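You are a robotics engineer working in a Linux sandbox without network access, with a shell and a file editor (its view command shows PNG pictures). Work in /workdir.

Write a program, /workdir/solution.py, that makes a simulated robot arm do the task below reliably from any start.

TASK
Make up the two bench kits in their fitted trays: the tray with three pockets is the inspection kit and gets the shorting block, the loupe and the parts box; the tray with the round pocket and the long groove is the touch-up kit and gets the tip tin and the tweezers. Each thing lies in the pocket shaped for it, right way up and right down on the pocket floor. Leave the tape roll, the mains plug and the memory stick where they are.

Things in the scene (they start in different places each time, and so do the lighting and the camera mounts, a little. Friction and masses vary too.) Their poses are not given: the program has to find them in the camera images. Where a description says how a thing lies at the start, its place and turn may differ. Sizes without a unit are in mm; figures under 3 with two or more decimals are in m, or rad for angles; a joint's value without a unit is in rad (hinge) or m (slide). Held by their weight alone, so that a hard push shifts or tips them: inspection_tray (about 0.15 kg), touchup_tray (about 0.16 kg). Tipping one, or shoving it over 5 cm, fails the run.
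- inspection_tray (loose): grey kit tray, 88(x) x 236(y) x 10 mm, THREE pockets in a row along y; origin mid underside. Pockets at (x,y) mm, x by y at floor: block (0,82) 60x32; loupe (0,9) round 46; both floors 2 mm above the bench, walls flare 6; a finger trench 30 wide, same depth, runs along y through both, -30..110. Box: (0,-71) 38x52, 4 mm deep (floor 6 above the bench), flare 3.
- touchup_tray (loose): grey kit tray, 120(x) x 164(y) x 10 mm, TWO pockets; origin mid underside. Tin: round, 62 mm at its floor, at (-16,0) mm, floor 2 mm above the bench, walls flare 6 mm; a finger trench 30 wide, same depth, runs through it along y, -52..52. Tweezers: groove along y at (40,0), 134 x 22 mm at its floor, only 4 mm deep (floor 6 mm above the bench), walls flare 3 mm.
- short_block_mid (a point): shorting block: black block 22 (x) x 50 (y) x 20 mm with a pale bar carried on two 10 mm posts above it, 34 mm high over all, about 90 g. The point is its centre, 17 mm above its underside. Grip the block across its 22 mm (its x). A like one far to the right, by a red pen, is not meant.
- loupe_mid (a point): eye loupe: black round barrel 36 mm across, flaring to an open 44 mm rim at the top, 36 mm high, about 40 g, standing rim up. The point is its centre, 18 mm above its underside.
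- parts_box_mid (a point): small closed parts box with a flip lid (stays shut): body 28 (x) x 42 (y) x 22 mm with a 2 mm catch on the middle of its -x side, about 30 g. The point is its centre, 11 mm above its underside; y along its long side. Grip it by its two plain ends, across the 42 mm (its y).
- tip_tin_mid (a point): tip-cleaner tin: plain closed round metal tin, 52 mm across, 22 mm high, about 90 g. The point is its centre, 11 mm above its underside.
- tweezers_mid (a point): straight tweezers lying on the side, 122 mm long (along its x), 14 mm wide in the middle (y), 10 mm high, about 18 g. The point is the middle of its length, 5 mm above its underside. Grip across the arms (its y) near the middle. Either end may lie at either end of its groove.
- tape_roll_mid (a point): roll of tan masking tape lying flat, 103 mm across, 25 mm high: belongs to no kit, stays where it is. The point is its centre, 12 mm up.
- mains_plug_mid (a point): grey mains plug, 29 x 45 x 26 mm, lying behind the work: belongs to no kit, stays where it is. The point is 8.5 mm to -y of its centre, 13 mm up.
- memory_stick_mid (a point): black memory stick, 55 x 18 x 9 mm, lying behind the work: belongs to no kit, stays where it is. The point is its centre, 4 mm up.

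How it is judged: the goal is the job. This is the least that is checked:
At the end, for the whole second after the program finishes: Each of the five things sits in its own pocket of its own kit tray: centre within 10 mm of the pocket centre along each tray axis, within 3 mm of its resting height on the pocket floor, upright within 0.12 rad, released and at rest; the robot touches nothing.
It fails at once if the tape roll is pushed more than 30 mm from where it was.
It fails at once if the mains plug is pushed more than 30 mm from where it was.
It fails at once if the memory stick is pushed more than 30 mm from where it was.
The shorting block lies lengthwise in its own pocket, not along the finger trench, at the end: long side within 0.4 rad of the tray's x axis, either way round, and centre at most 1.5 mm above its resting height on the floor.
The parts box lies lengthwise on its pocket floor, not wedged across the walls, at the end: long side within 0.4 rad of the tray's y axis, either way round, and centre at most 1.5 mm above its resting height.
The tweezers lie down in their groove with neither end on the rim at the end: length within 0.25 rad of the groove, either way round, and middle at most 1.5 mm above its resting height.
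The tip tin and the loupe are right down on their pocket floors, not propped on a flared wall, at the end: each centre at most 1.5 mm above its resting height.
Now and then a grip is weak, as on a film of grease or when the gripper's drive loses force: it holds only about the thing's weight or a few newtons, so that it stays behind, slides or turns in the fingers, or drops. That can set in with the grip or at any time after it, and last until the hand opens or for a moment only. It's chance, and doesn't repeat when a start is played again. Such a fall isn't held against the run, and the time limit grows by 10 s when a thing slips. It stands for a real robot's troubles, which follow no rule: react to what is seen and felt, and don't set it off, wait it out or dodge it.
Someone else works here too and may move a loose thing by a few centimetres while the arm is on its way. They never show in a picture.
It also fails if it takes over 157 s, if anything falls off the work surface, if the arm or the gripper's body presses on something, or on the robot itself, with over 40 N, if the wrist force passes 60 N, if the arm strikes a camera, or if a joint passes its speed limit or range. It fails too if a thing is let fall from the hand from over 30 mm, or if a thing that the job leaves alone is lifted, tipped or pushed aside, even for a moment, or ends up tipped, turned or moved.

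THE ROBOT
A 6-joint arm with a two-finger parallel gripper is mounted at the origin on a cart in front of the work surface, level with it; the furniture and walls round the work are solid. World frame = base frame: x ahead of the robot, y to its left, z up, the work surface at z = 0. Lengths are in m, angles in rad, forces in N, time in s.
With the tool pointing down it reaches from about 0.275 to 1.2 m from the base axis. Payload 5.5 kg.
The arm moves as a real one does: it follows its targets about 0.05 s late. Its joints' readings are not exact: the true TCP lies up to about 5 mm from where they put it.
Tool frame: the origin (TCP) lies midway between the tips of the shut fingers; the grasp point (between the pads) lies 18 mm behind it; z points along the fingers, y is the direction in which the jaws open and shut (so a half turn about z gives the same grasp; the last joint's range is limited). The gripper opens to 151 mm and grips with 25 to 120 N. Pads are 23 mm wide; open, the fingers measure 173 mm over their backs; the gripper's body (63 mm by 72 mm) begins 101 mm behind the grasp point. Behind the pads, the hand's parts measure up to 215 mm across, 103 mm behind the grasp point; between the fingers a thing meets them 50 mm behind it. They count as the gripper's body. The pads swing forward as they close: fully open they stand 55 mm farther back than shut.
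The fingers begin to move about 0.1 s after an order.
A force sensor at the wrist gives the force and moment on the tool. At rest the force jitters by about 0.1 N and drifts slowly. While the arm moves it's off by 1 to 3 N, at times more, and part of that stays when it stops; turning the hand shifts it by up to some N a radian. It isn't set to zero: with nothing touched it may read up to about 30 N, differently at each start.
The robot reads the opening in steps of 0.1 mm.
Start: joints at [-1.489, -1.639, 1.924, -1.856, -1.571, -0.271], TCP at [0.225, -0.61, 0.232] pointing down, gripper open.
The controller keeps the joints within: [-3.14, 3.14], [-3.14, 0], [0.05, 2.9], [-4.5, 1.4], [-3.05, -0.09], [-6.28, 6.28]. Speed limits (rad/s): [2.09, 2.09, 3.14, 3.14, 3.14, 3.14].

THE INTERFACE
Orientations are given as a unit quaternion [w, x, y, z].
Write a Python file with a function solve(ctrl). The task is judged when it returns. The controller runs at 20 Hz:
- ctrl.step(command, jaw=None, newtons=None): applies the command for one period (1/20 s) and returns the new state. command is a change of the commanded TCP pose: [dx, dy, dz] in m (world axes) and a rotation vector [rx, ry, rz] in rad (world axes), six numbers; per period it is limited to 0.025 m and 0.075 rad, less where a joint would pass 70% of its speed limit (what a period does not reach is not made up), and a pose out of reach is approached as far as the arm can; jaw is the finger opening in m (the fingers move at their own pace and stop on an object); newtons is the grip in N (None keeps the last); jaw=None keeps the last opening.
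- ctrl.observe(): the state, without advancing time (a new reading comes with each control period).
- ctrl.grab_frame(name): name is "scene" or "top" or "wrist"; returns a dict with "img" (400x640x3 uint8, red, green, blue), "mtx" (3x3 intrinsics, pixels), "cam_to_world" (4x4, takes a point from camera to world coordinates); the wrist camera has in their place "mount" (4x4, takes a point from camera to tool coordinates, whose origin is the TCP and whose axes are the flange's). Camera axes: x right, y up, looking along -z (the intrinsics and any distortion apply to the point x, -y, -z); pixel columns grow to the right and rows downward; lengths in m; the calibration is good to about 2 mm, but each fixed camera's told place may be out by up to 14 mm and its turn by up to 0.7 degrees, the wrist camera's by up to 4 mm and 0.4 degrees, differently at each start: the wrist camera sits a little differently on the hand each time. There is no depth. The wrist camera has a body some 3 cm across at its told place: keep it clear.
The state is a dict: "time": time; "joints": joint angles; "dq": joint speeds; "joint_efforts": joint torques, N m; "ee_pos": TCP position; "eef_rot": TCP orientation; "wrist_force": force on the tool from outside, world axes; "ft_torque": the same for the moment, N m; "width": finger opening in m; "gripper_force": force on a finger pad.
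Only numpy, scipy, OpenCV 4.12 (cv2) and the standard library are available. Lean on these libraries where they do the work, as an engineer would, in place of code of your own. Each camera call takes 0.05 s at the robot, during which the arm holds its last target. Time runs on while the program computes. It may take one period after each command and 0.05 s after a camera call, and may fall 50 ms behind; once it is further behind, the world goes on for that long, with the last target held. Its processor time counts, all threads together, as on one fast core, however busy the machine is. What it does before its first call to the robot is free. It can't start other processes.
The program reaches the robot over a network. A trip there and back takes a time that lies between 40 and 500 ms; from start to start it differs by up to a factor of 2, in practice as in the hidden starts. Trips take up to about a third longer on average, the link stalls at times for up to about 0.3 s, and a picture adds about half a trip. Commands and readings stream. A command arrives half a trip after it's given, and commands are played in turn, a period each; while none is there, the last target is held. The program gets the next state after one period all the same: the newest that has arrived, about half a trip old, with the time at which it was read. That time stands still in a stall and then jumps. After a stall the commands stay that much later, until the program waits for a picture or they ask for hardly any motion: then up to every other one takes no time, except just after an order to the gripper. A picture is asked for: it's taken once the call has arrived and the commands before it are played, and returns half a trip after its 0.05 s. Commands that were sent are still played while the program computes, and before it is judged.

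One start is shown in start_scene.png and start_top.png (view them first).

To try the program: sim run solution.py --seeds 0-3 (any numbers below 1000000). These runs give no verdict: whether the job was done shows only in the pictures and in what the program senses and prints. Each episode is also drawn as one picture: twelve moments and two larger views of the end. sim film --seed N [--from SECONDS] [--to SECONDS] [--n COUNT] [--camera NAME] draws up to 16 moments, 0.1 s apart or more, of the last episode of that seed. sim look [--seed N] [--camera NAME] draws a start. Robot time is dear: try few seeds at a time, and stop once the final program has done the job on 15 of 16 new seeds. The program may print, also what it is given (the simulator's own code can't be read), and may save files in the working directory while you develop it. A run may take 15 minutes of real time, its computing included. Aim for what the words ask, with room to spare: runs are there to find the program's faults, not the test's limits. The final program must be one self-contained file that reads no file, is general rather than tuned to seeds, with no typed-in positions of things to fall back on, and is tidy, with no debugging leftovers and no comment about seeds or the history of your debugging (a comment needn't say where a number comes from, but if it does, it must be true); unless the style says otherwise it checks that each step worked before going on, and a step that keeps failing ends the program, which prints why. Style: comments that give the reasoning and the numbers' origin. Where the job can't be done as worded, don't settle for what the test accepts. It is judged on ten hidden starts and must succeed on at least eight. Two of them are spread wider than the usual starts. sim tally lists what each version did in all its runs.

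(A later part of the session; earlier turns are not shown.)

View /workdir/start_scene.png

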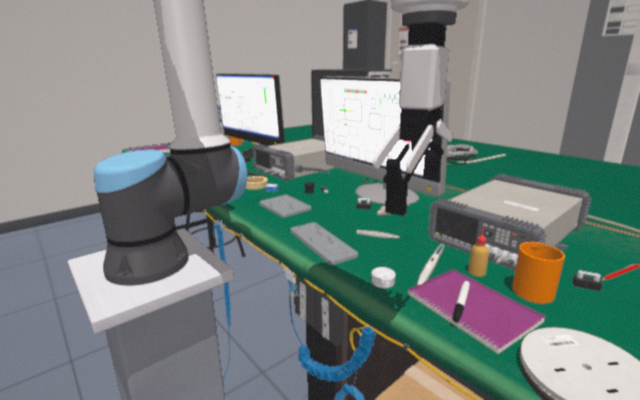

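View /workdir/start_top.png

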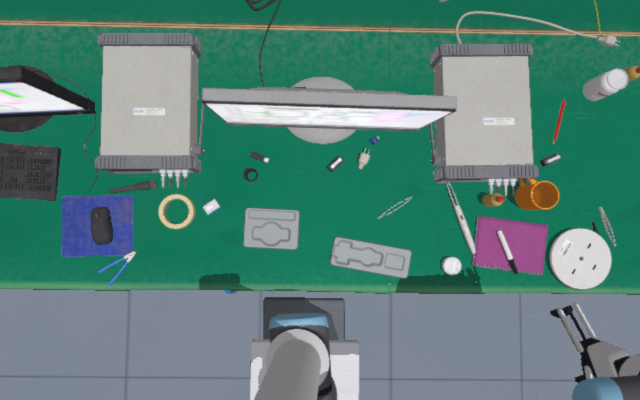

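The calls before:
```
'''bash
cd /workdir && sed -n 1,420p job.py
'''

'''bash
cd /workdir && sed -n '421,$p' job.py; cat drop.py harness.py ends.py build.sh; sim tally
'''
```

```text


class WristMount:
    """Where the wrist camera really sits, found from the fingertips in its own pictures.

    Shift and roll are solved for.  The rest of the told turn's error (0.4 degrees) acts like a
    shift at the fingertips' distance, which is where all aiming is done.
    """
    DOUBT = np.array([3 * MM, 3 * MM, 3 * MM, 0.005])
    # A pad's front edge and the visible end of its tip in the tool frame, set so that this
    # calibration agrees with one from many views of the trays and a touch of the bench.
    FRONT, TIP = 11.3 * MM, -2 * MM

    def __init__(self):
        self.error, self.edges = np.zeros(4), []

    def pose(self, told, error=None):
        error = self.error if error is None else error
        pose = told.copy()
        pose[:3, :3] = told[:3, :3] @ Rotation.from_rotvec([0, 0, error[3]]).as_matrix()
        pose[:3, 3] += error[:3]
        return pose

    def learn(self, frame, width):
        z, points, rising = self.TIP - swing(width), [], []
        for side in (1, -1):  # the picture's right is the tool's +y, its top the tool's +x
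            points += [(self.FRONT, side * (width / 2 + y), z) for y in np.linspace(6, 9, 5) * MM]
            points += [(x, side * width / 2, z) for x in np.linspace(-6, 6, 5) * MM]
            rising += [(0, 1)] * 5 + [(side, 0)] * 5
        points, rising = np.array(points), np.array(rising, float)
        view = View(frame, None)
        figure = dark(view.rgb)
        for reach in (2,) if self.edges else (9, 4, 2):
            view.pose = self.pose(frame["mount"])
            uv = view.project(points)
            offset, found = view.edge_offsets(figure, DARK_MIX, uv, rising, reach)
            fresh = np.c_[points, uv + offset[:, None] * rising, rising][found]
            edges = np.vstack([fresh, *self.edges])

            def misfit(x):
                view.pose = self.pose(frame["mount"], x * self.DOUBT)
                miss = ((view.project(edges[:, :3]) - edges[:, 3:5]) * edges[:, 5:]).sum(1)
                return np.r_[miss, 0.5 * x]

            self.error = self.DOUBT * least_squares(misfit, self.error / self.DOUBT, loss="cauchy",
                                                    f_scale=reach / 4, ftol=1e-3).x
        self.edges.append(fresh)


# -------------------------------------------------------------------------------------- motion

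PERIOD = 0.05
TRAVEL = 0.35    # m/s; at the nearest things (0.35 m) joint 1 then turns at half its limit
CARRY = 0.18     # m/s; too slow to topple a thing that drops on the flat mat
VERTICAL = 0.10  # m/s
TURN = 1.2       # rad/s; the controller allows 1.5
GRIP = 25        # N, the gripper's least, and 25 times the heaviest thing's weight
TIME_LIMIT = 157


class Arm:
    """Moves the hand, which points down.  Its yaw is the direction of the wrist camera."""

    def __init__(self, ctrl):
        self.ctrl, self.state = ctrl, ctrl.observe()
        self.jaw = self.state["width"]
        self.target = self.reported(0.0)

    def tool(self):
        pose = np.eye(4)
        pose[:3, :3] = Rotation.from_quat(self.state["eef_rot"], scalar_first=True).as_matrix()
        pose[:3, 3] = self.state["ee_pos"]
        return pose

    def reported(self, near_yaw):
        tool = self.tool()
        return np.r_[tool[:3, 3], near_yaw + wrap(np.arctan2(tool[1, 0], tool[0, 0]) - near_yaw)]

    def step(self, change=np.zeros(4), lean=(0, 0)):
        self.state = self.ctrl.step([*change[:3], *lean, change[3]], jaw=self.jaw, newtons=GRIP)
        self.target = self.target + change

    def move(self, waypoints, speed=TRAVEL, alarm=None):
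        """Pass through the waypoints; brake and return False if `alarm()` goes off."""
        corners = np.vstack([self.target, *waypoints])
        legs = np.diff(corners, axis=0)
        times = np.cumsum(np.r_[0, np.max([np.hypot(*legs[:, :2].T) / speed, abs(legs[:, 3]) / TURN,
                                           abs(legs[:, 2]) / VERTICAL], axis=0) + 1e-6])
        ticks = np.arange(-3, times[-1] / PERIOD + 4) * PERIOD
        path = np.column_stack([np.interp(ticks, times, c) for c in corners.T])
        # Smoothing the speed over 0.35 s rounds the corners and keeps under 2 m/s^2.
        window = np.hanning(9)[1:-1]
        for change in convolve1d(np.diff(path, axis=0), window / window.sum(), axis=0, mode="constant"):
            self.step(change)
            if alarm and alarm():
                for share in (0.8, 0.6, 0.4, 0.2):
                    self.step(share * change)
                return False
        return True

    def lean(self, angle):
        """Turn about the line of the jaws, raising the camera's side for a positive angle.

        The wrist swings on a lever of some 0.4 m, so this is done at 0.45 rad/s on average.
        """
        axis = np.array([np.sin(self.target[3]), -np.cos(self.target[3])])
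        u = np.linspace(0, 1, int(abs(angle) / 0.45 / PERIOD) + 2)
        for share in np.diff(3 * u ** 2 - 2 * u ** 3):
            self.step(lean=axis * angle * share)

    def at_height(self, z):
        return np.r_[self.target[:2], z, self.target[3]]

    def wait(self, done, what):
        """Hold still until `done()`.  4 s covers the slowest link, a stall and a full stroke."""
        for _ in range(int(4 / PERIOD)):
            if done():
                return
            self.step()
        raise GiveUp(f"waited in vain for {what}")

    def open(self, width):
        self.jaw = width
        self.wait(lambda: abs(self.state["width"] - width) < 0.5 * MM, "the fingers to open")

    def close(self):
        """Shut the fingers and return the opening at which they stop."""
        start, self.jaw, readings = self.state["width"], 0.0, []

        def stopped():
            readings.append((self.state["time"], self.state["width"]))
            now, width = readings[-1]
            earlier = [w for t, w in readings if t <= now - 0.15]
            begun = width < start - 1 * MM or self.state["gripper_force"] > 5
            return begun and earlier and abs(earlier[-1] - width) < 0.3 * MM

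        self.wait(stopped, "the fingers to close")
        return self.state["width"]

    def feel_down(self, lowest, patience=15):
        """Creep down until the hand feels support; False if `lowest` or the patience ends it.

        Bench contact is stiff (45 N/mm, measured) and readings are late.  So the target never
        leads the newest reading by more than 0.7 mm: about 30 N at worst, even in a stall.
        """
        self.wait(lambda: self.state["ee_pos"][2] < self.target[2] + 0.3 * MM
                  or self.state["wrist_force"][2] > self.free_force + 6, "the arm to arrive")
        forces = [self.state["wrist_force"][2]]
        while True:
            z, force = self.state["ee_pos"][2], self.state["wrist_force"][2]
            if force > min(np.median(forces) + 3, self.free_force + 6):
                self.step(np.r_[0, 0, z + 0.2 * MM - self.target[2], 0])
                return True
            if z < lowest or len(forces) > patience / PERIOD:
                return False
            forces.append(force)
            self.step(np.r_[0, 0, np.clip(z - 0.7 * MM - self.target[2], -0.3 * MM, 0), 0])

    def picture(self, camera):
        self.step()
        self.step()  # the arm follows one period late
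        frame = self.ctrl.grab_frame(camera)
        self.state = self.ctrl.observe()
        self.free_force = self.state["wrist_force"][2]  # pictures are taken touching nothing
        # What a joint speed limit cuts from a command is not made up: adopt the real pose.
        reported = self.reported(self.target[3])
        if np.any(abs(reported - self.target) > (1.5 * MM, 1.5 * MM, 1.5 * MM, 0.01)):
            self.target = reported
        return frame


# -------------------------------------------------------------------------------- room to move

# Fixed furniture that stands higher than the fingers, as (x0, x1, y0, y1), measured in the top
# and wrist pictures: the monitor, the left instrument and its leads, the right instrument, and
# the bottle and mug in front of that.
MONITOR_X = 0.765
FURNITURE = np.array([(MONITOR_X, 1.2, -0.4, 0.3),
                      (0.645, 1.2, 0.30, 0.7), (0.60, 1.2, 0.345, 0.7),
                      (0.615, 1.2, -0.8, -0.355), (0.53, 1.2, -0.8, -0.51)])
CLUTTER_HEIGHT = 30 * MM  # whatever else lies on the mat; the tape and plug are 25 and 26 mm
CELL, MAP_ORIGIN, MAP_SHAPE = 2 * MM, np.array([0.25, -0.6]), (600, 280)  # map of the bench


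def cells(points):
    return (points[..., :2] - MAP_ORIGIN) / CELL


def footprint(points):
    return cv2.convexHull(cells(points).round().astype(np.int32))


def on_map(image, points):
    return sample(image, cells(np.atleast_2d(points))[None])[0]


def room_map(blocked):
    """Distance from each cell to the nearest blocked one."""
    return cv2.distanceTransform(np.uint8(~blocked), cv2.DIST_L2, 5) * CELL


def furniture_distance(points):
    """Distance of each point from the furniture, negative inside it."""
    xy = points[..., None, :2]
    outside = np.maximum(FURNITURE[:, ::2] - xy, xy - FURNITURE[:, 1::2])
    return (np.linalg.norm(np.maximum(outside, 0), axis=-1) + np.minimum(outside.max(-1), 0)).min(-1)


def furniture_gap(hands, opening):
    """Least distance from the furniture to the finger links, for each of the hand poses."""
    links = ring(50, opening / MM + 76, 12, 0)  # they reach 38 mm beyond the pads
    return furniture_distance(np.array([placed(links, hand) for hand in hands])).min(1)


def finger_points(hand, opening):
    """Where the open fingers come down: 23 mm wide, 11 mm thick at the tip, a little more above."""
    return placed(np.array([(x * MM, side * (opening / 2 + y * MM), 0) for side in (1, -1)
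                            for x in (-12, 0, 12) for y in (0, 7, 14)]), hand)


def hand_yaws(yaw, period):
    """The equivalent yaws that keep the camera on the robot's side, away from the monitor."""
    yaws = yaw + period * np.arange(-round(4 * np.pi / period), round(4 * np.pi / period))
    return yaws[abs(yaws + np.pi) < np.pi / 2 + 0.3]


ROCK = 0.35  # rad of tilt from which a thing rocks back upright; its balance point is near 0.6


def toppled(pose):
    return np.linalg.norm(pose[4:]) > ROCK


def toppled_grip(thing, pose):
    """Hand yaw and span for a toppled thing, and how far it leans towards the camera.

    The jaws lie along the axis it fell about, so that leaning the hand stands it up again.
    """
    x, y, up = thing.world(pose, np.eye(3)) - thing.world(pose, np.zeros(3))
    jaws = np.cross(up, (0, 0, 1)) if thing.round else min(x, y, key=lambda axis: abs(axis[2]))
    ahead = np.cross(jaws, (0, 0, 1))
    ahead *= np.sign(ahead @ up) / np.linalg.norm(ahead)
    span = np.ptp(thing.world(pose) @ jaws) / np.linalg.norm(jaws)
    yaw = wrap(np.arctan2(ahead[1], ahead[0]) + 2.3) - 2.3  # keeps joint 6 within its range
    return yaw, span, np.arctan2(ahead @ up, up[2])


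# ------------------------------------------------------------------------------------- the job

VIEW = 75 * MM    # height of the hand for a first look and for travel: over everything loose
HOVER = 14 * MM   # a carried thing's clearance; low, so that a drop does not tumble it
CREEP = 4 * MM    # creeping starts this far above the expected contact (met within about 2 mm)
PARALLAX = 0.38   # seeming shift per slide in the fingers: the camera is 87 mm out, 225 mm back
CLEARLY = 0.15    # faint outlines scored up to 0.12 higher at a wrong pose than at the true one
TRIES = 7         # grips for one thing; weak ones may come several in a row
PARK = np.array([0.30, -0.50, 0.20, -np.pi])  # leaves the top camera's view of the mat free


class Job:
    def __init__(self, ctrl):
        self.arm, self.mount = Arm(ctrl), WristMount()
        self.poses = {}               # latest estimate for each body
        self.heights = []             # (x, y, z) of the bench as the arm reports it
        self.top_shift = np.zeros(3)  # corrects the top camera's places
        self.clutter = None           # map of all that is neither mat, tray nor one of the things
        self.grip_width = 0.0         # the opening when the present grip was taken

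    def say(self, text):
        print(f"{self.arm.state['time']:6.1f} s  {text}")

    # ---- what is where

    def bench(self, pose):
        """Height of the bench in the arm's terms: the nearest measurements count most."""
        known = np.array(self.heights)
        weights = 1 / (((known[:, :2] - pose[:2]) ** 2).sum(1) + 0.05 ** 2)
        return np.average(known[:, 2], weights=weights)

    def pocket(self, thing):
        tray = self.poses[thing.tray]
        return np.r_[placed(np.array(thing.pocket[:3]), tray), tray[3] + thing.pocket[3]]

    def pocket_yaw(self, thing):
        """The hand's yaw at the pocket, by the least turn.  It puts the fingers in the trench."""
        yaws = hand_yaws(self.pocket(thing)[3] + thing.grip_yaw, np.pi)
        return min(yaws, key=lambda yaw: abs(yaw - self.arm.target[3]))

    def off_pocket(self, thing, pose):
        """Offset from the pocket's centre along the tray's axes, and the turn from its line."""
        offset = relative(pose, self.poses[thing.tray]) - thing.pocket
        return offset[:2], 0.0 if thing.round else wrap(offset[3], np.pi)

    def seated(self, thing, pose):
        """Well within the pocket's floor.  A thing propped on a wall leans towards the centre
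        and so seems nearer to it than it is: hence only 60% of the play is allowed."""
        offset, turn = self.off_pocket(thing, pose)
        centred = np.all(abs(offset) < 0.6 * np.array(thing.play))
        return centred and abs(turn) < 0.08 and not fallen(pose)

    def tray_under(self, points):
        for tray in TRAYS:
            shared, _ = cv2.intersectConvexConvex(footprint(points),
                                                  footprint(tray.world(self.poses[tray])))
            if shared > 2:
                return tray
        return None

    def resting(self, thing, pose):
        """The pose at the height of what is under it; half way up if that is an uneven tray."""
        if self.seated(thing, pose):
            support = self.pocket(thing)[2]
        else:
            support = self.bench(pose) + (5 * MM if self.tray_under(thing.world(pose)) else 0)
        return np.r_[pose[:2], pose[2] + support - thing.world(pose)[:, 2].min(), pose[3:]]

    def height_map(self, without, wary=False):
        """Heights above the bench.  `wary` allows for a tall thing having been moved 30 mm."""
        heights = self.clutter * np.float32(CLUTTER_HEIGHT)
        for body in TRAYS + THINGS:
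            if body is not without:
                pose = self.poses[body]
                points = body.world(pose)
                top = points[:, 2].max() - self.bench(pose)
                cv2.fillConvexPoly(heights, footprint(points), top)
                if wary and body in (BLOCK, LOUPE) and not self.seated(body, pose):
                    cv2.polylines(heights, [footprint(points)], True, top, int(2 * 30 * MM / CELL))
        return heights

    # ---- looking

    def look(self):
        frame = self.arm.picture("wrist")
        width, tool = self.arm.state["width"], self.arm.tool()
        if self.arm.jaw > 0 and len(self.mount.edges) < 4:
            self.mount.learn(frame, width)
        view = View(frame, tool @ self.mount.pose(frame["mount"]))
        for part in hand_parts(width):
            view.hide(part @ tool[:3, :3].T + tool[:3, 3])
        return view

    def look_from_top(self):
        frame = self.arm.picture("top")
        camera = frame["cam_to_world"].copy()
        camera[:3, 3] += self.top_shift
        return View(frame, camera)

    @staticmethod
    def search_mat(top, body):
        """Best match in the top view anywhere between the instruments, or None.

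        Things lie on open mat, whereas look-alikes are parts of something larger; so a match
        counts for more the greener its surroundings are.
        """
        around = ring(*np.ptp(body.hull[:, :2], axis=0) / MM + 24, 12, 0)

        def merit(fit):
            green = greenness(sample(top.rgb, top.project(placed(around, fit.pose))[None])) > 0.12
            return fit.score * (0.6 + 0.4 * green.mean())

        fits = top.search(body, [np.r_[0.53, y, 0, 0] for y in (-0.25, 0.27)], 0.26, tries=5)
        fits = [f for f in fits if merit(f) > 0.42 and furniture_distance(f.pose) > 0]
        return max(fits, key=merit).pose if fits else None

    def survey(self):
        """Find everything from above, then measure the trays and the bench from close by."""
        top = self.look_from_top()
        # Plainest first: each find is hidden, so that it cannot pass for a later one.
        for body in TRAYS + [TIN, BOX, LOUPE, BLOCK, TWEEZERS]:
            pose = self.search_mat(top, body)
            if pose is None:
                raise GiveUp(f"the top camera does not see the {body.name}")
            if body in TRAYS:  # the outline fits both ways round; the shaded walls only one
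                pose = min((pose, pose + (0, 0, 0, np.pi)), key=lambda p: np.log(
                    sample(top.rgb, top.project(placed(body.walls, p))[None]) + 1).mean())
            self.poses[body] = pose
            top.hide(body.world(pose))

        shifts = []
        self.arm.jaw = 0.09  # a wide gap between the fingertips gives the mount's depth
        for tray in sorted(TRAYS, key=lambda t: self.poses[t][1]):
            told = self.poses[tray]
            self.arm.move([self.over_tray(tray)])
            self.arm.open(self.arm.jaw)
            view = self.look()
            self.find_tray(view, tray, 0.08)
            # The tray's known size gives its distance, and so the height of the bench.
            self.poses[tray] = view.refine(tray, self.poses[tray], (2, 2), z_doubt=10 * MM).pose
            self.heights.append(self.poses[tray][:3])
            shifts.append((self.poses[tray] - told)[:2])
        # The top camera's error is the same for both trays, unless someone has moved one.
        agree = np.linalg.norm(shifts[0] - shifts[1]) < 10 * MM
        self.top_shift[:2] = np.mean(shifts, 0) if agree else min(shifts, key=np.linalg.norm)
        top.pose[:3, 3] += self.top_shift
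        for thing in THINGS:
            self.poses[thing] = self.resting(thing, self.poses[thing] + np.r_[self.top_shift, 0])
        grid = np.dstack(np.meshgrid(np.arange(MAP_SHAPE[1]), np.arange(MAP_SHAPE[0])))
        points = np.dstack([grid * CELL + MAP_ORIGIN, np.full(MAP_SHAPE, 10 * MM)])
        self.clutter = sample(np.uint8(greenness(top.rgb) < 0.12) * top.free, top.project(points))
        self.clutter[points[..., 0] < 0.32] = 0  # the bench ends at 0.30; the floor is no obstacle

    def over_tray(self, tray):
        """A hand pose beyond the tray, so that all of it shows, but short of the instruments."""
        x, y = self.poses[tray][:2]
        return np.r_[min(x + 0.06, 0.63), y, 0.10, -np.pi]

    def find_tray(self, view, tray, reach=0.06):
        """Update the tray's pose, and that of what lies in it."""
        before = self.poses[tray]
        fit = view.refine(tray, before)
        if fit.score < 0.92:
            fit = best_of([fit, *view.search(tray, [before], reach, turn=0.5)])
        if fit.score < 0.6 or fit.seen < 0.15:
            raise GiveUp(f"the {tray.name} is not where it was")
        inside = [t for t in THINGS if t.tray is tray and self.seated(t, self.poses[t])]
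        self.poses[tray] = fit.pose
        for thing in inside:
            offset = relative(self.poses[thing], before)
            self.poses[thing] = np.r_[placed(offset[:3], fit.pose), offset[3] + fit.pose[3]]

    def find(self, view, thing, reach, tiles=((0, 0),), hint=False):
```

```text
        """Update the thing's pose if this view shows it within `reach` of where it was.

        Seen from above on the mat a thing scores over 0.8, and wrong matches up to about 0.6.
        A tray is a poorer background, and a `hint` is checked by a closer look anyway.
        """
        def possible(fits):  # never the plug, the memory stick or the furniture
            return [f for f in fits if furniture_distance(f.pose) > 0
                    and not on_map(self.clutter, f.pose).any()]

        before = self.poses[thing]
        centres = [before[:4] + (2 * reach * i, 2 * reach * j, 0, 0) for i, j in tiles]
        fit = best_of([Fit(before, 0.0, 0.0), *possible([view.refine(thing, before)])])
        if fit.merit < 0.8:
            fit = best_of([fit, *possible(view.search(thing, centres, reach))])
        if fit.merit < 0.72 and thing in (BLOCK, LOUPE):
            other = best_of([fit, *possible(view.search_fallen(thing, centres, reach))])
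            if other.merit > max(0.7, fit.merit + CLEARLY):
                fit = other
                if np.linalg.norm(fit.pose[4:]) < 0.1:  # within the noise of upright
                    fit.pose = fit.pose[:4]
        if fit.merit > 0:
            fit = view.refine(thing, self.resting(thing, fit.pose), (3, 2))
        if self.seated(thing, before):
            # White on a lit tray is faint and fits may wander, so where a thing was set down
            # counts unless some other pose is clearly better.
            kept = view.refine(thing, before, ())
            if kept.merit > max(0.35 if thing is TWEEZERS else 0.5, fit.merit - CLEARLY):
                self.poses[thing] = fit.pose if self.seated(thing, fit.pose) else before
                return True
        if fit.merit < (0.45 if hint else 0.55 if self.tray_under(thing.world(fit.pose)) else 0.68):
            return False
        self.poses[thing] = fit.pose
        return True

    def look_at(self, thing):
        """Look from above where the thing is thought to be."""
        pose = self.poses[thing]
        yaw, opening = self.plan_grip(thing)
        if self.seated(thing, pose):
            yaw = self.pocket_yaw(thing)
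        self.travel(np.r_[pose[:2], self.bench(pose) + VIEW, yaw], opening)
        view = self.look()
        if self.tray_under(thing.world(pose)) is thing.tray:
            self.find_tray(view, thing.tray)
        return self.find(view, thing, 0.06)

    def locate(self, thing):
        """Find the thing with the wrist camera, searching ever wider if need be."""
        if self.look_at(thing):
            return
        self.say(f"{thing.name}: not where expected, looking from higher up")
        x, y = self.poses[thing][:2]
        self.travel(np.r_[min(x + 0.06, 0.62), y, 0.16, -np.pi], 0.06)
        tiles = [(i, j) for i in (-0.5, 0.5) for j in (-1, 0, 1)]
        if self.find(self.look(), thing, 0.06, tiles, hint=True) and self.look_at(thing):
            return
        self.say(f"{thing.name}: still not seen, asking the top camera")
        self.travel(PARK, 0.06)
        top = self.look_from_top()
        for other in THINGS:
            if other is not thing:
                top.hide(other.world(self.poses[other]))
        pose = self.search_mat(top, thing)
        if pose is not None and not on_map(self.clutter, pose).any():
            self.poses[thing] = self.resting(thing, pose)
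            if self.look_at(thing):
                return
        raise GiveUp(f"the {thing.name} cannot be found")

    # ---- planning

    def plan_grip(self, thing):
        """Hand yaw and opening that keep the fingers clear of the neighbours."""
        pose, span = self.poses[thing], thing.span
        goal = self.pocket(thing)[3] + thing.grip_yaw
        if toppled(pose):
            yaw, span, _ = toppled_grip(thing, pose)
            yaws = [yaw]
        elif thing.round:
            yaws = hand_yaws(goal, np.pi / 12)
        else:
            yaws = hand_yaws(pose[3] + thing.grip_yaw, np.pi)
        # The fingers can stop above a tray, unless they must reach down to tweezers on the mat.
        low = thing is TWEEZERS and not self.tray_under(thing.world(pose))
        room = room_map(self.height_map(thing) > (5 * MM if low else 13 * MM))
        options = []
        for yaw in yaws:
            hand = np.r_[pose[:3], yaw]
            turning = abs(yaw - self.arm.target[3]) + abs(hand_yaws(goal, np.pi) - yaw).min()
            for margin in (9 * MM, 6 * MM, 4 * MM):
                opening = span + 2 * margin
                gap = min(on_map(room, finger_points(hand, opening)).min(),
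                          furniture_gap([hand], opening)[0])
                # Room counts up to 8 mm; a radian of turning is worth 0.5 mm of it.
                options.append((min(gap, 8 * MM) + margin / 2 - 0.5 * MM * turning, yaw, opening))
        return max(options)[1:]

    def route(self, goal, opening, thing=None):
        """Waypoints to `goal` round the furniture and, with a thing in hand, as far as possible
        over bare mat, where a drop does no harm; also the height of the highest obstacle."""
        start = self.arm.target
        heights = np.zeros((1, 1), np.float32)
        if thing:  # obstacles grown by the thing or the fingers and 15 mm, on a half-size map
            reach = int((max(thing.radius, opening / 2 + 12 * MM) + 15 * MM) / CELL)
            heights = cv2.dilate(self.height_map(thing, wary=True)[::2, ::2],
                                 cv2.getStructuringElement(cv2.MORPH_ELLIPSE, (reach | 1,) * 2))
        middle = (start + goal)[:2] / 2
        vias = [centre + radius * np.array([np.cos(a), np.sin(a)])
                for centre, radius in [(middle, 0.05), (middle, 0.12), (goal[:2], 0.10)]
                for a in np.arange(8) * np.pi / 4]
        options = []
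        for xy in [middle] + [xy for xy in vias if xy[0] > 0.37]:  # not out to the bench's edge
            legs = np.linalg.norm([xy - start[:2], goal[:2] - xy], axis=1) + 1e-9
            via = np.r_[xy, (start + (goal - start) * legs[0] / legs.sum())[2:]]
            hands = np.vstack([np.linspace(start, via, 15), np.linspace(via, goal, 15)])
            gaps, below = furniture_gap(hands, opening), sample(heights, cells(hands)[None] / 2)[0]
            # As a length: the way over a 10 mm tray counts double, 10 mm more lift as 80 mm,
            # and coming near the furniture outweighs both.
            cost = (np.repeat(legs / 15, 15) @ (1 + 100 * below) + 8 * below.max()
                    + 100 * max(0, min(15 * MM, gaps[0], gaps[-1]) - gaps.min()))
            options.append((cost, via, float(below.max())))
        _, via, highest = min(options, key=lambda option: option[0])
        return [via, goal], highest

    def free_spot(self, thing, leaning):
        """A hand pose on clear mat nearby, with room for a leaning hand if need be."""
        heights = self.height_map(thing)
        room, headroom = room_map(heights > 0), room_map(heights > 13 * MM)
        options = []
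        for x in np.arange(0.40, 0.59, 0.02):
            for y in np.arange(-0.34, 0.35, 0.02):
                spot = np.array([x, y])
                gap = min(on_map(room, spot)[0], furniture_distance(spot)) - thing.radius - 20 * MM
                side = 1 if y < 0 else -1  # the hand leans towards the middle of the bench
                if leaning:  # its links, 140 mm across, then come within 15 mm of the mat
                    links = [spot + (0, side * reach) for reach in (0.03, 0.07, 0.11)]
                    gap = min(gap, on_map(headroom, links).min() - 75 * MM)
                way = np.linalg.norm(spot - self.arm.target[:2])
                yaw = -np.pi + side * np.pi / 2 if leaning else self.arm.target[3]
                options.append((min(gap, 15 * MM) - 0.03 * way, gap, x, y, yaw))
        _, gap, x, y, yaw = max(options)
        if gap < -10 * MM:
            raise GiveUp(f"there is no clear spot to stand the {thing.name} on")
        return np.r_[x, y, 0, yaw]

    def travel(self, goal, opening):
        """Move the empty hand, over everything loose."""
        arm = self.arm
        safe = self.bench(arm.target) + VIEW
        if arm.target[2] < safe - 20 * MM:  # straight up first, and only then change the opening
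            arm.move([arm.at_height(safe)])
        widest, arm.jaw = max(opening, arm.jaw), opening
        if np.any(abs(goal - arm.target) > (4 * MM, 4 * MM, 4 * MM, 0.1)):
            arm.move(self.route(goal, widest)[0])
        arm.open(opening)

    # ---- handling

    def hover(self, thing):
        """Stand just above the thing, looking again until it stays put under the fingers."""
        arm = self.arm
        for _ in range(4):
            pose = self.poses[thing]
            yaw, opening = self.plan_grip(thing)
            if np.cos(yaw) > 0 and pose[0] + 0.11 * np.cos(yaw) > MONITOR_X:  # camera: 0.11 m out
                raise GiveUp(f"the {thing.name} lies too near the monitor to be stood up")
            above = np.r_[pose[:2], thing.world(pose)[:, 2].max() + 10 * MM, yaw]
            if np.linalg.norm((above - arm.target)[:2]) > 12 * MM or abs(yaw - arm.target[3]) > 0.3:
                self.travel(np.r_[pose[:2], self.bench(pose) + VIEW, yaw], opening)
            arm.jaw = opening
            arm.move([above])
            arm.open(opening)
            if not self.find(self.look(), thing, 0.06):
                raise Slipped("lost from view before the grip")
            now = self.poses[thing]
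            turn = 0.0  # what the hand still has to turn
            if toppled(now):
                turn = wrap(toppled_grip(thing, now)[0] - yaw)
            elif not thing.round:
                turn = wrap(now[3] + thing.grip_yaw - yaw, np.pi)
            if (np.linalg.norm(now[:2] - pose[:2]) < 3 * MM and abs(turn) < 0.3
                    and toppled(now) == toppled(pose)):
                return np.r_[now[:2], arm.target[2] - 3 * MM, yaw + turn]
        raise Slipped("does not stay put")

    def pick(self, thing):
        """Grip the thing; return its pose relative to the hand, z being its lowest point's."""
        arm = self.arm
        aim, opening, pose = self.hover(thing), arm.jaw, self.poses[thing]
        span = toppled_grip(thing, pose)[1] if toppled(pose) else thing.span
        foot, ground = thing.world(pose)[:, 2].min(), self.bench(pose)
        tips = ground + (8 * MM if toppled(pose) else thing.tips)
        tray = self.tray_under(finger_points(aim, opening))
        if tray:
            ground += tray.height
            tips = max(tips, ground + 2 * MM)
        if thing is TWEEZERS:  # only 10 mm high, so the fingers' height is taken by touch
            arm.move([aim, np.r_[aim[:2], ground + CREEP - swing(opening), aim[3]]])
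            touched = arm.feel_down(ground - 6 * MM - swing(opening))
            ground = arm.state["ee_pos"][2] + swing(opening)
            tips = ground + (1.5 * MM if tray else thing.tips)
            if touched and not tray:
                foot = ground
                self.heights.append(np.r_[pose[:2], ground])
            aim[2] = tips - swing(span)
        arm.move([aim, np.r_[aim[:2], tips - swing(span), aim[3]]])
        width = self.grip_width = arm.close()
        # Under load the opening reads up to 4 mm less, and a lying loupe is held below its rim.
        if not (-10 * MM if toppled(pose) else -6 * MM) < width - span < 3 * MM:
            arm.open(opening)
            raise Slipped(f"the fingers shut to {width / MM:.1f} mm")
        return relative(np.r_[pose[:2], foot, aim[3] - thing.grip_yaw], arm.target)

    def holding(self):
        return self.arm.state["width"] > self.grip_width - 3 * MM

    def in_hand(self, view, thing, grip):
        """How far the held thing seems to have shifted towards the camera; None if it is gone.

        The pads fix it sideways.  Sliding down looks like such a shift too: see PARALLAX.
        """
        if not self.holding():
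            return None
        hand = self.arm.target
        expected = np.r_[placed(grip[:3], hand), hand[3] + grip[3]]
        fit = view.refine(thing, expected, (6, 3, 2))
        moved = fit.score > view.refine(thing, expected, ()).score + CLEARLY
        view.hide(thing.world(fit.pose))
        return (relative(fit.pose, hand) - grip)[0] if moved else 0.0

    def let_go(self, thing, grip, shift, why):
        """After a slip: set down whatever is still between the fingers, and open them."""
        arm = self.arm
        arm.picture("wrist")  # by its return the braking is over and the readings are fresh
        if arm.state["width"] > 1 * MM:  # caught by its bar, the block leaves only 3 mm
            here = self.poses[thing] = self.resting(thing, arm.target + (0, 0, 0, grip[3]))
            under = on_map(self.height_map(thing), thing.world(here)).max()
            # If it is not clear how far it has slid, it may hang by its very top.
            slid = thing.height + grip[2] if shift is None else max(0, shift) / PARALLAX
            rest = self.bench(here) + under - grip[2]
            arm.move([arm.at_height(min(arm.target[2], rest + slid + CREEP))])
            arm.feel_down(rest - 2 * MM, patience=4)
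        arm.open(max(thing.span, self.grip_width) + 12 * MM)
        raise Slipped(why)

    def carry_route(self, thing, grip, goal, extra=0.0):
        """Level waypoints from here to above `goal`, as low as the way allows."""
        waypoints, highest = self.route(goal, self.grip_width, thing)
        # Should it drop on the mat, the fingertips pass over it instead of knocking it down.
        height = max(highest + HOVER + extra - grip[2], thing.height + 3 * MM)
        return [np.r_[w[:2], self.bench(w) + height, w[3]] for w in [self.arm.target, *waypoints]]

    def carry(self, thing, grip, waypoints):
        """Move with the thing, noting where it last was held in case it drops."""
        def dropped():
            if self.holding():
                hand = self.arm.reported(self.arm.target[3])
                self.poses[thing] = self.resting(thing, hand + (0, 0, 0, grip[3]))
            return not self.holding()

        if not self.arm.move(waypoints, CARRY, alarm=dropped):
            self.let_go(thing, grip, None, "dropped on the way")

    def place(self, thing, last_chance):
        """Take the thing from the mat to its pocket and set it down on the floor."""
        arm, grip = self.arm, self.pick(thing)

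        def over_pocket(z, shift=0.0):
            yaw = self.pocket_yaw(thing)
            offset = placed(grip[:3] + (shift, 0, 0), np.r_[0, 0, 0, yaw])
            return np.r_[np.r_[self.pocket(thing)[:2], z] - offset, yaw]

        def check(stage):
            view = self.look()
            shift = self.in_hand(view, thing, grip)
            if shift is None or abs(shift) > 3 * MM:
                self.let_go(thing, grip, shift, f"slipped {stage}")
            return view, shift

        lifted, *waypoints = self.carry_route(thing, grip, over_pocket(0))
        arm.move([lifted])
        _, shift = check("on lifting")
        if arm.state["gripper_force"] < GRIP / 2 and not last_chance:
            self.let_go(thing, grip, shift, "the grip feels weak, so it is put back")
        for _ in range(4):  # until a look from just above the rim finds the pocket underneath
            self.carry(thing, grip, waypoints)
            view, shift = check("on the way")
            self.find_tray(view, thing.tray)
            low = over_pocket(self.poses[thing.tray][2] + thing.tray.height + 6 * MM)
            error = np.linalg.norm((low - arm.target)[:2])
            if error < 4 * MM and arm.target[2] < low[2] + 12 * MM:
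                break
            level = np.r_[low[:2], arm.target[2], low[3]]
            waypoints = (self.carry_route(thing, grip, low) if error > 10 * MM else [level]) + [low]
        else:
            raise GiveUp(f"the {thing.tray.name} does not stay put")

        # The shift may be sideways or a slide down: aim half way, and allow for the slide.
        floor = self.pocket(thing)[2]
        start = over_pocket(floor + CREEP + max(0, shift) / PARALLAX, shift / 2)
        self.carry(thing, grip, [np.r_[start[:2], arm.target[2] - 2 * MM, start[3]], start])
        if arm.feel_down(floor - grip[2] - 3 * MM):
            error = arm.state["ee_pos"][2] + grip[2] - floor
            self.say(f"{thing.name}: floor felt {error / MM:+.1f} mm from its expected height")
        else:  # a weak grip lets it slide up unfelt; the look that follows will tell
            self.say(f"{thing.name}: floor not felt")
        arm.open(thing.span + 10 * MM)
        self.poses[thing] = self.pocket(thing)

    def stand_on_mat(self, thing):
        """Move a thing that fell over, or on to a tray, to clear mat and stand it up there.

        Its height and tilt are too uncertain for it to go straight into its pocket.
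        """
        arm, grip = self.arm, self.pick(thing)
        pose, lean = self.poses[thing], 0.0
        if toppled(pose):  # beyond 1.15 rad the finger links would meet the mat
            lean = np.clip(toppled_grip(thing, pose)[2] - ROCK, 0, 1.15)
        ahead, _, up = placed(thing.world(pose) - arm.target[:3], np.r_[0, 0, 0, -arm.target[3]]).T
        # How far the thing, or else the edge of a 23 mm pad, will reach below the TCP.
        depth = max(-(ahead * np.sin(lean) + up * np.cos(lean)).min(), 12 * MM * np.sin(lean))
        self.carry(thing, grip, self.carry_route(thing, grip, self.free_spot(thing, lean > 0), 5 * MM))
        rest = self.bench(arm.target) + depth
        if lean > 0:
            arm.move([arm.at_height(max(arm.target[2], rest + 20 * MM))])
            arm.lean(lean)
        arm.move([arm.at_height(rest + 5 * MM + CREEP / 2)])
        arm.picture("wrist")  # waits for fresh readings: turning the hand shifts the force
        arm.feel_down(rest - 6 * MM, patience=5)
        arm.open(self.grip_width + 14 * MM)
        self.poses[thing] = self.resting(thing, arm.target + (0, 0, 0, grip[3]))
        if lean > 0:
            arm.move([arm.at_height(self.bench(arm.target) + VIEW)])
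            arm.lean(-lean)

    def put_away(self, thing):
        for attempt in range(TRIES + 1):
            self.locate(thing)
            pose = self.poses[thing]
            if self.seated(thing, pose):
                (x, y), turn = self.off_pocket(thing, pose)
                self.say(f"{thing.name}: in its pocket, {x / MM:+.1f}, {y / MM:+.1f} mm "
                         f"and {turn:+.2f} rad off centre")
                return
            if attempt == TRIES:
                raise GiveUp(f"the {thing.name} is not in its pocket after {TRIES} tries")
            try:
                if fallen(pose) or self.tray_under(thing.world(pose)):
                    self.say(f"{thing.name}: lies badly, standing it on the mat first")
                    self.stand_on_mat(thing)
                else:
                    self.place(thing, last_chance=attempt >= 3)
            except Slipped as slip:
                self.say(f"{thing.name}: {slip}")

    def doubtful(self, tray):
        """The things of this kit that a look at the whole tray does not show seated."""
        self.travel(self.over_tray(tray), 0.06)
        view = self.look()
        self.find_tray(view, tray)
        return [t for t in THINGS if t.tray is tray
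                and not (self.find(view, t, 0.02) and self.seated(t, self.poses[t]))]

    def run(self):
        self.survey()
        for thing in THINGS:
            self.put_away(thing)
        for tray in TRAYS:  # later work, or someone else, may have disturbed a thing
            if self.arm.state["time"] < TIME_LIMIT - 12:
                for thing in self.doubtful(tray):
                    self.put_away(thing)
        self.say("both kits are made up")


def solve(ctrl):
    job = Job(ctrl)
    try:
        job.run()
    except GiveUp as reason:
        job.say(f"stopped: {reason}")
_rng=np.random.default_rng();_D={'left':None,'done':set(),'open':0}
_mv=Arm.move;_st=Arm.step;_pl=Job.place
def _place(self,thing,*a,**k):
    _D['thing']=thing; return _pl(self,thing,*a,**k)
def _move(self,w,speed=TRAVEL,alarm=None):
    if alarm and speed==CARRY and _D['thing'] not in _D['done']:
        _D['done'].add(_D['thing']);L=np.linalg.norm((w[-1]-self.target)[:2]);_D['left']=int(L/speed/PERIOD*_rng.uniform(.35,1.0))+1
    return _mv(self,w,speed,alarm)
def _step(self,*a,**k):
    if _D['left'] is not None:
        _D['left']-=1
        if _D['left']==0: _D['open']=3;_D['left']=None;print('   forced drop',_D['thing'].name,self.target)
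    if _D['open']:
        _D['open']-=1;self.jaw=_D['thing'].span+.004
        if _D['open']==0: _st(self,*a,**k);self.jaw=0.0;return
    _st(self,*a,**k)
Arm.move=_move;Arm.step=_step;Job.place=_place
_D['done']|={BOX,TWEEZERS,TIN}

# ---- development harness
import pickle as _pk, os as _os, time as _tm
np.set_printoptions(precision=4,suppress=True,linewidth=170)
_solve=solve
_G={'n':0,'dir':None,'job':None,'log':[]}
def _wrap(cls,name,after):
    f=getattr(cls,name)
    def g(self,*a,**k):
        r=f(self,*a,**k); after(self,r,*a,**k); return r
    setattr(cls,name,g)
def _note(t):
    with open(_G['dir']+'/log.txt','a') as f: f.write('%6.1f #%d %s\n'%(_G['job'].arm.state['time'],_G['n'],t))
def _pic(self,fr,cam):
    if _G['dir'] is None:
        import zlib
        _G['dir']='/workdir/rec/%d_%08x'%(_tm.time(),zlib.crc32(fr['img'].tobytes()));_os.makedirs(_G['dir']);print(_G['dir'])
    _G['n']+=1;j=_G['job']
    _pk.dump((fr,self.state,j.mount.error,{b.name:p for b,p in j.poses.items()}),open(_G['dir']+'/%03d.pkl'%_G['n'],'wb'))
    _pk.dump(_G['log'],open(_G['dir']+'/s%03d.st'%_G['n'],'wb'));_G['log']=[]
    _note('pic %s w=%.1f gf=%.1f'%(self.target,self.state['width']*1e3,self.state['gripper_force']))
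_wrap(Arm,'picture',_pic)
_wrap(Arm,'step',lambda s,r,*a,**k:_G['log'].append(np.r_[s.state['time'],s.state['ee_pos'],s.state['wrist_force'],s.state['width'],s.state['gripper_force'],s.target,s.jaw]))
_wrap(Arm,'feel_down',lambda s,r,*a,**k:_note('feel %s at %.4f lowest %s'%(r,s.state['ee_pos'][2],a)))
_wrap(Arm,'close',lambda s,r:_note('closed %.1f'%(r*1e3)))
_wrap(View,'refine',lambda s,r,b,st,*a,**k:_note('   fit %s %s sc %.2f seen %.2f moved %s'%(b.name,r.pose,r.score,r.seen,((r.pose-st)*1e3).round(1))))
_wrap(WristMount,'learn',lambda s,r,*a:_note('mount %s'%(s.error*1e3)))
_wrap(Job,'say',lambda s,r,t:_note('SAY '+t))
_wrap(Job,'in_hand',lambda s,r,*a:_note('in_hand %s'%r))
_wrap(Job,'survey',lambda s,r:print('heights',np.array(s.heights)[:,2]*1e3,'shift',s.top_shift[:2]*1e3,'mount',s.mount.error*1e3))
_wrap(Job,'__init__',lambda s,r,c:_G.update(job=s))
import sys,cv2,numpy as np
ims=[]
for f in sys.argv[1:]:
    im=cv2.imread(f)[675:]; a=im[:300,100:500]; b=cv2.resize(im[140:340,690:1090],None,fx=1.5,fy=1.5,interpolation=cv2.INTER_CUBIC)
    ims.append(cv2.putText((255*(np.hstack([a,b])/255)**.7).astype('u1'),f[5:],(5,20),0,.7,(0,255,255),2))
while len(ims)%2: ims.append(ims[0]*0)
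cv2.imwrite('m2.png',np.vstack([np.hstack(ims[i:i+2]) for i in range(0,len(ims),2)]))
cat vis.py job.py > solution.py; cat solution.py harness.py > dev.py
cat dev.py drop.py > devdrop.py
version 1, probe.py: 1 runs, on seeds 0; peak wrist force 2 N, highest fall 0 mm, largest shift of a thing to be left alone 0 mm
version 2, probe.py: 1 runs, on seeds 0; peak wrist force 63 N, highest fall 0 mm, largest shift of a thing to be left alone 0 mm
version 3, probe.py: 1 runs, on seeds 0; peak wrist force 21 N, highest fall 0 mm, largest shift of a thing to be left alone 0 mm
version 4, dev.py: 1 runs, on seeds 0; peak wrist force 26 N, highest fall 0 mm, largest shift of a thing to be left alone 0 mm
version 5, dev.py: 1 runs, on seeds 0; peak wrist force 27 N, highest fall 0 mm, largest shift of a thing to be left alone 0 mm
version 6, dev.py: 4 runs, on seeds 1-4; peak wrist force 19 N, highest fall 0 mm, largest shift of a thing to be left alone 0 mm
version 7, dev.py: 4 runs, on seeds 1-4; peak wrist force 22 N, highest fall 0 mm, largest shift of a thing to be left alone 0 mm
version 8, devdrop.py: 3 runs, on seeds 6-8; peak wrist force 79 N, highest fall 11 mm, largest shift of a thing to be left alone 0 mm
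version 9, devdrop.py: 4 runs, on seeds 6-9; peak wrist force 24 N, highest fall 17 mm, largest shift of a thing to be left alone 0 mm
The program as it stands hasn't run.
```

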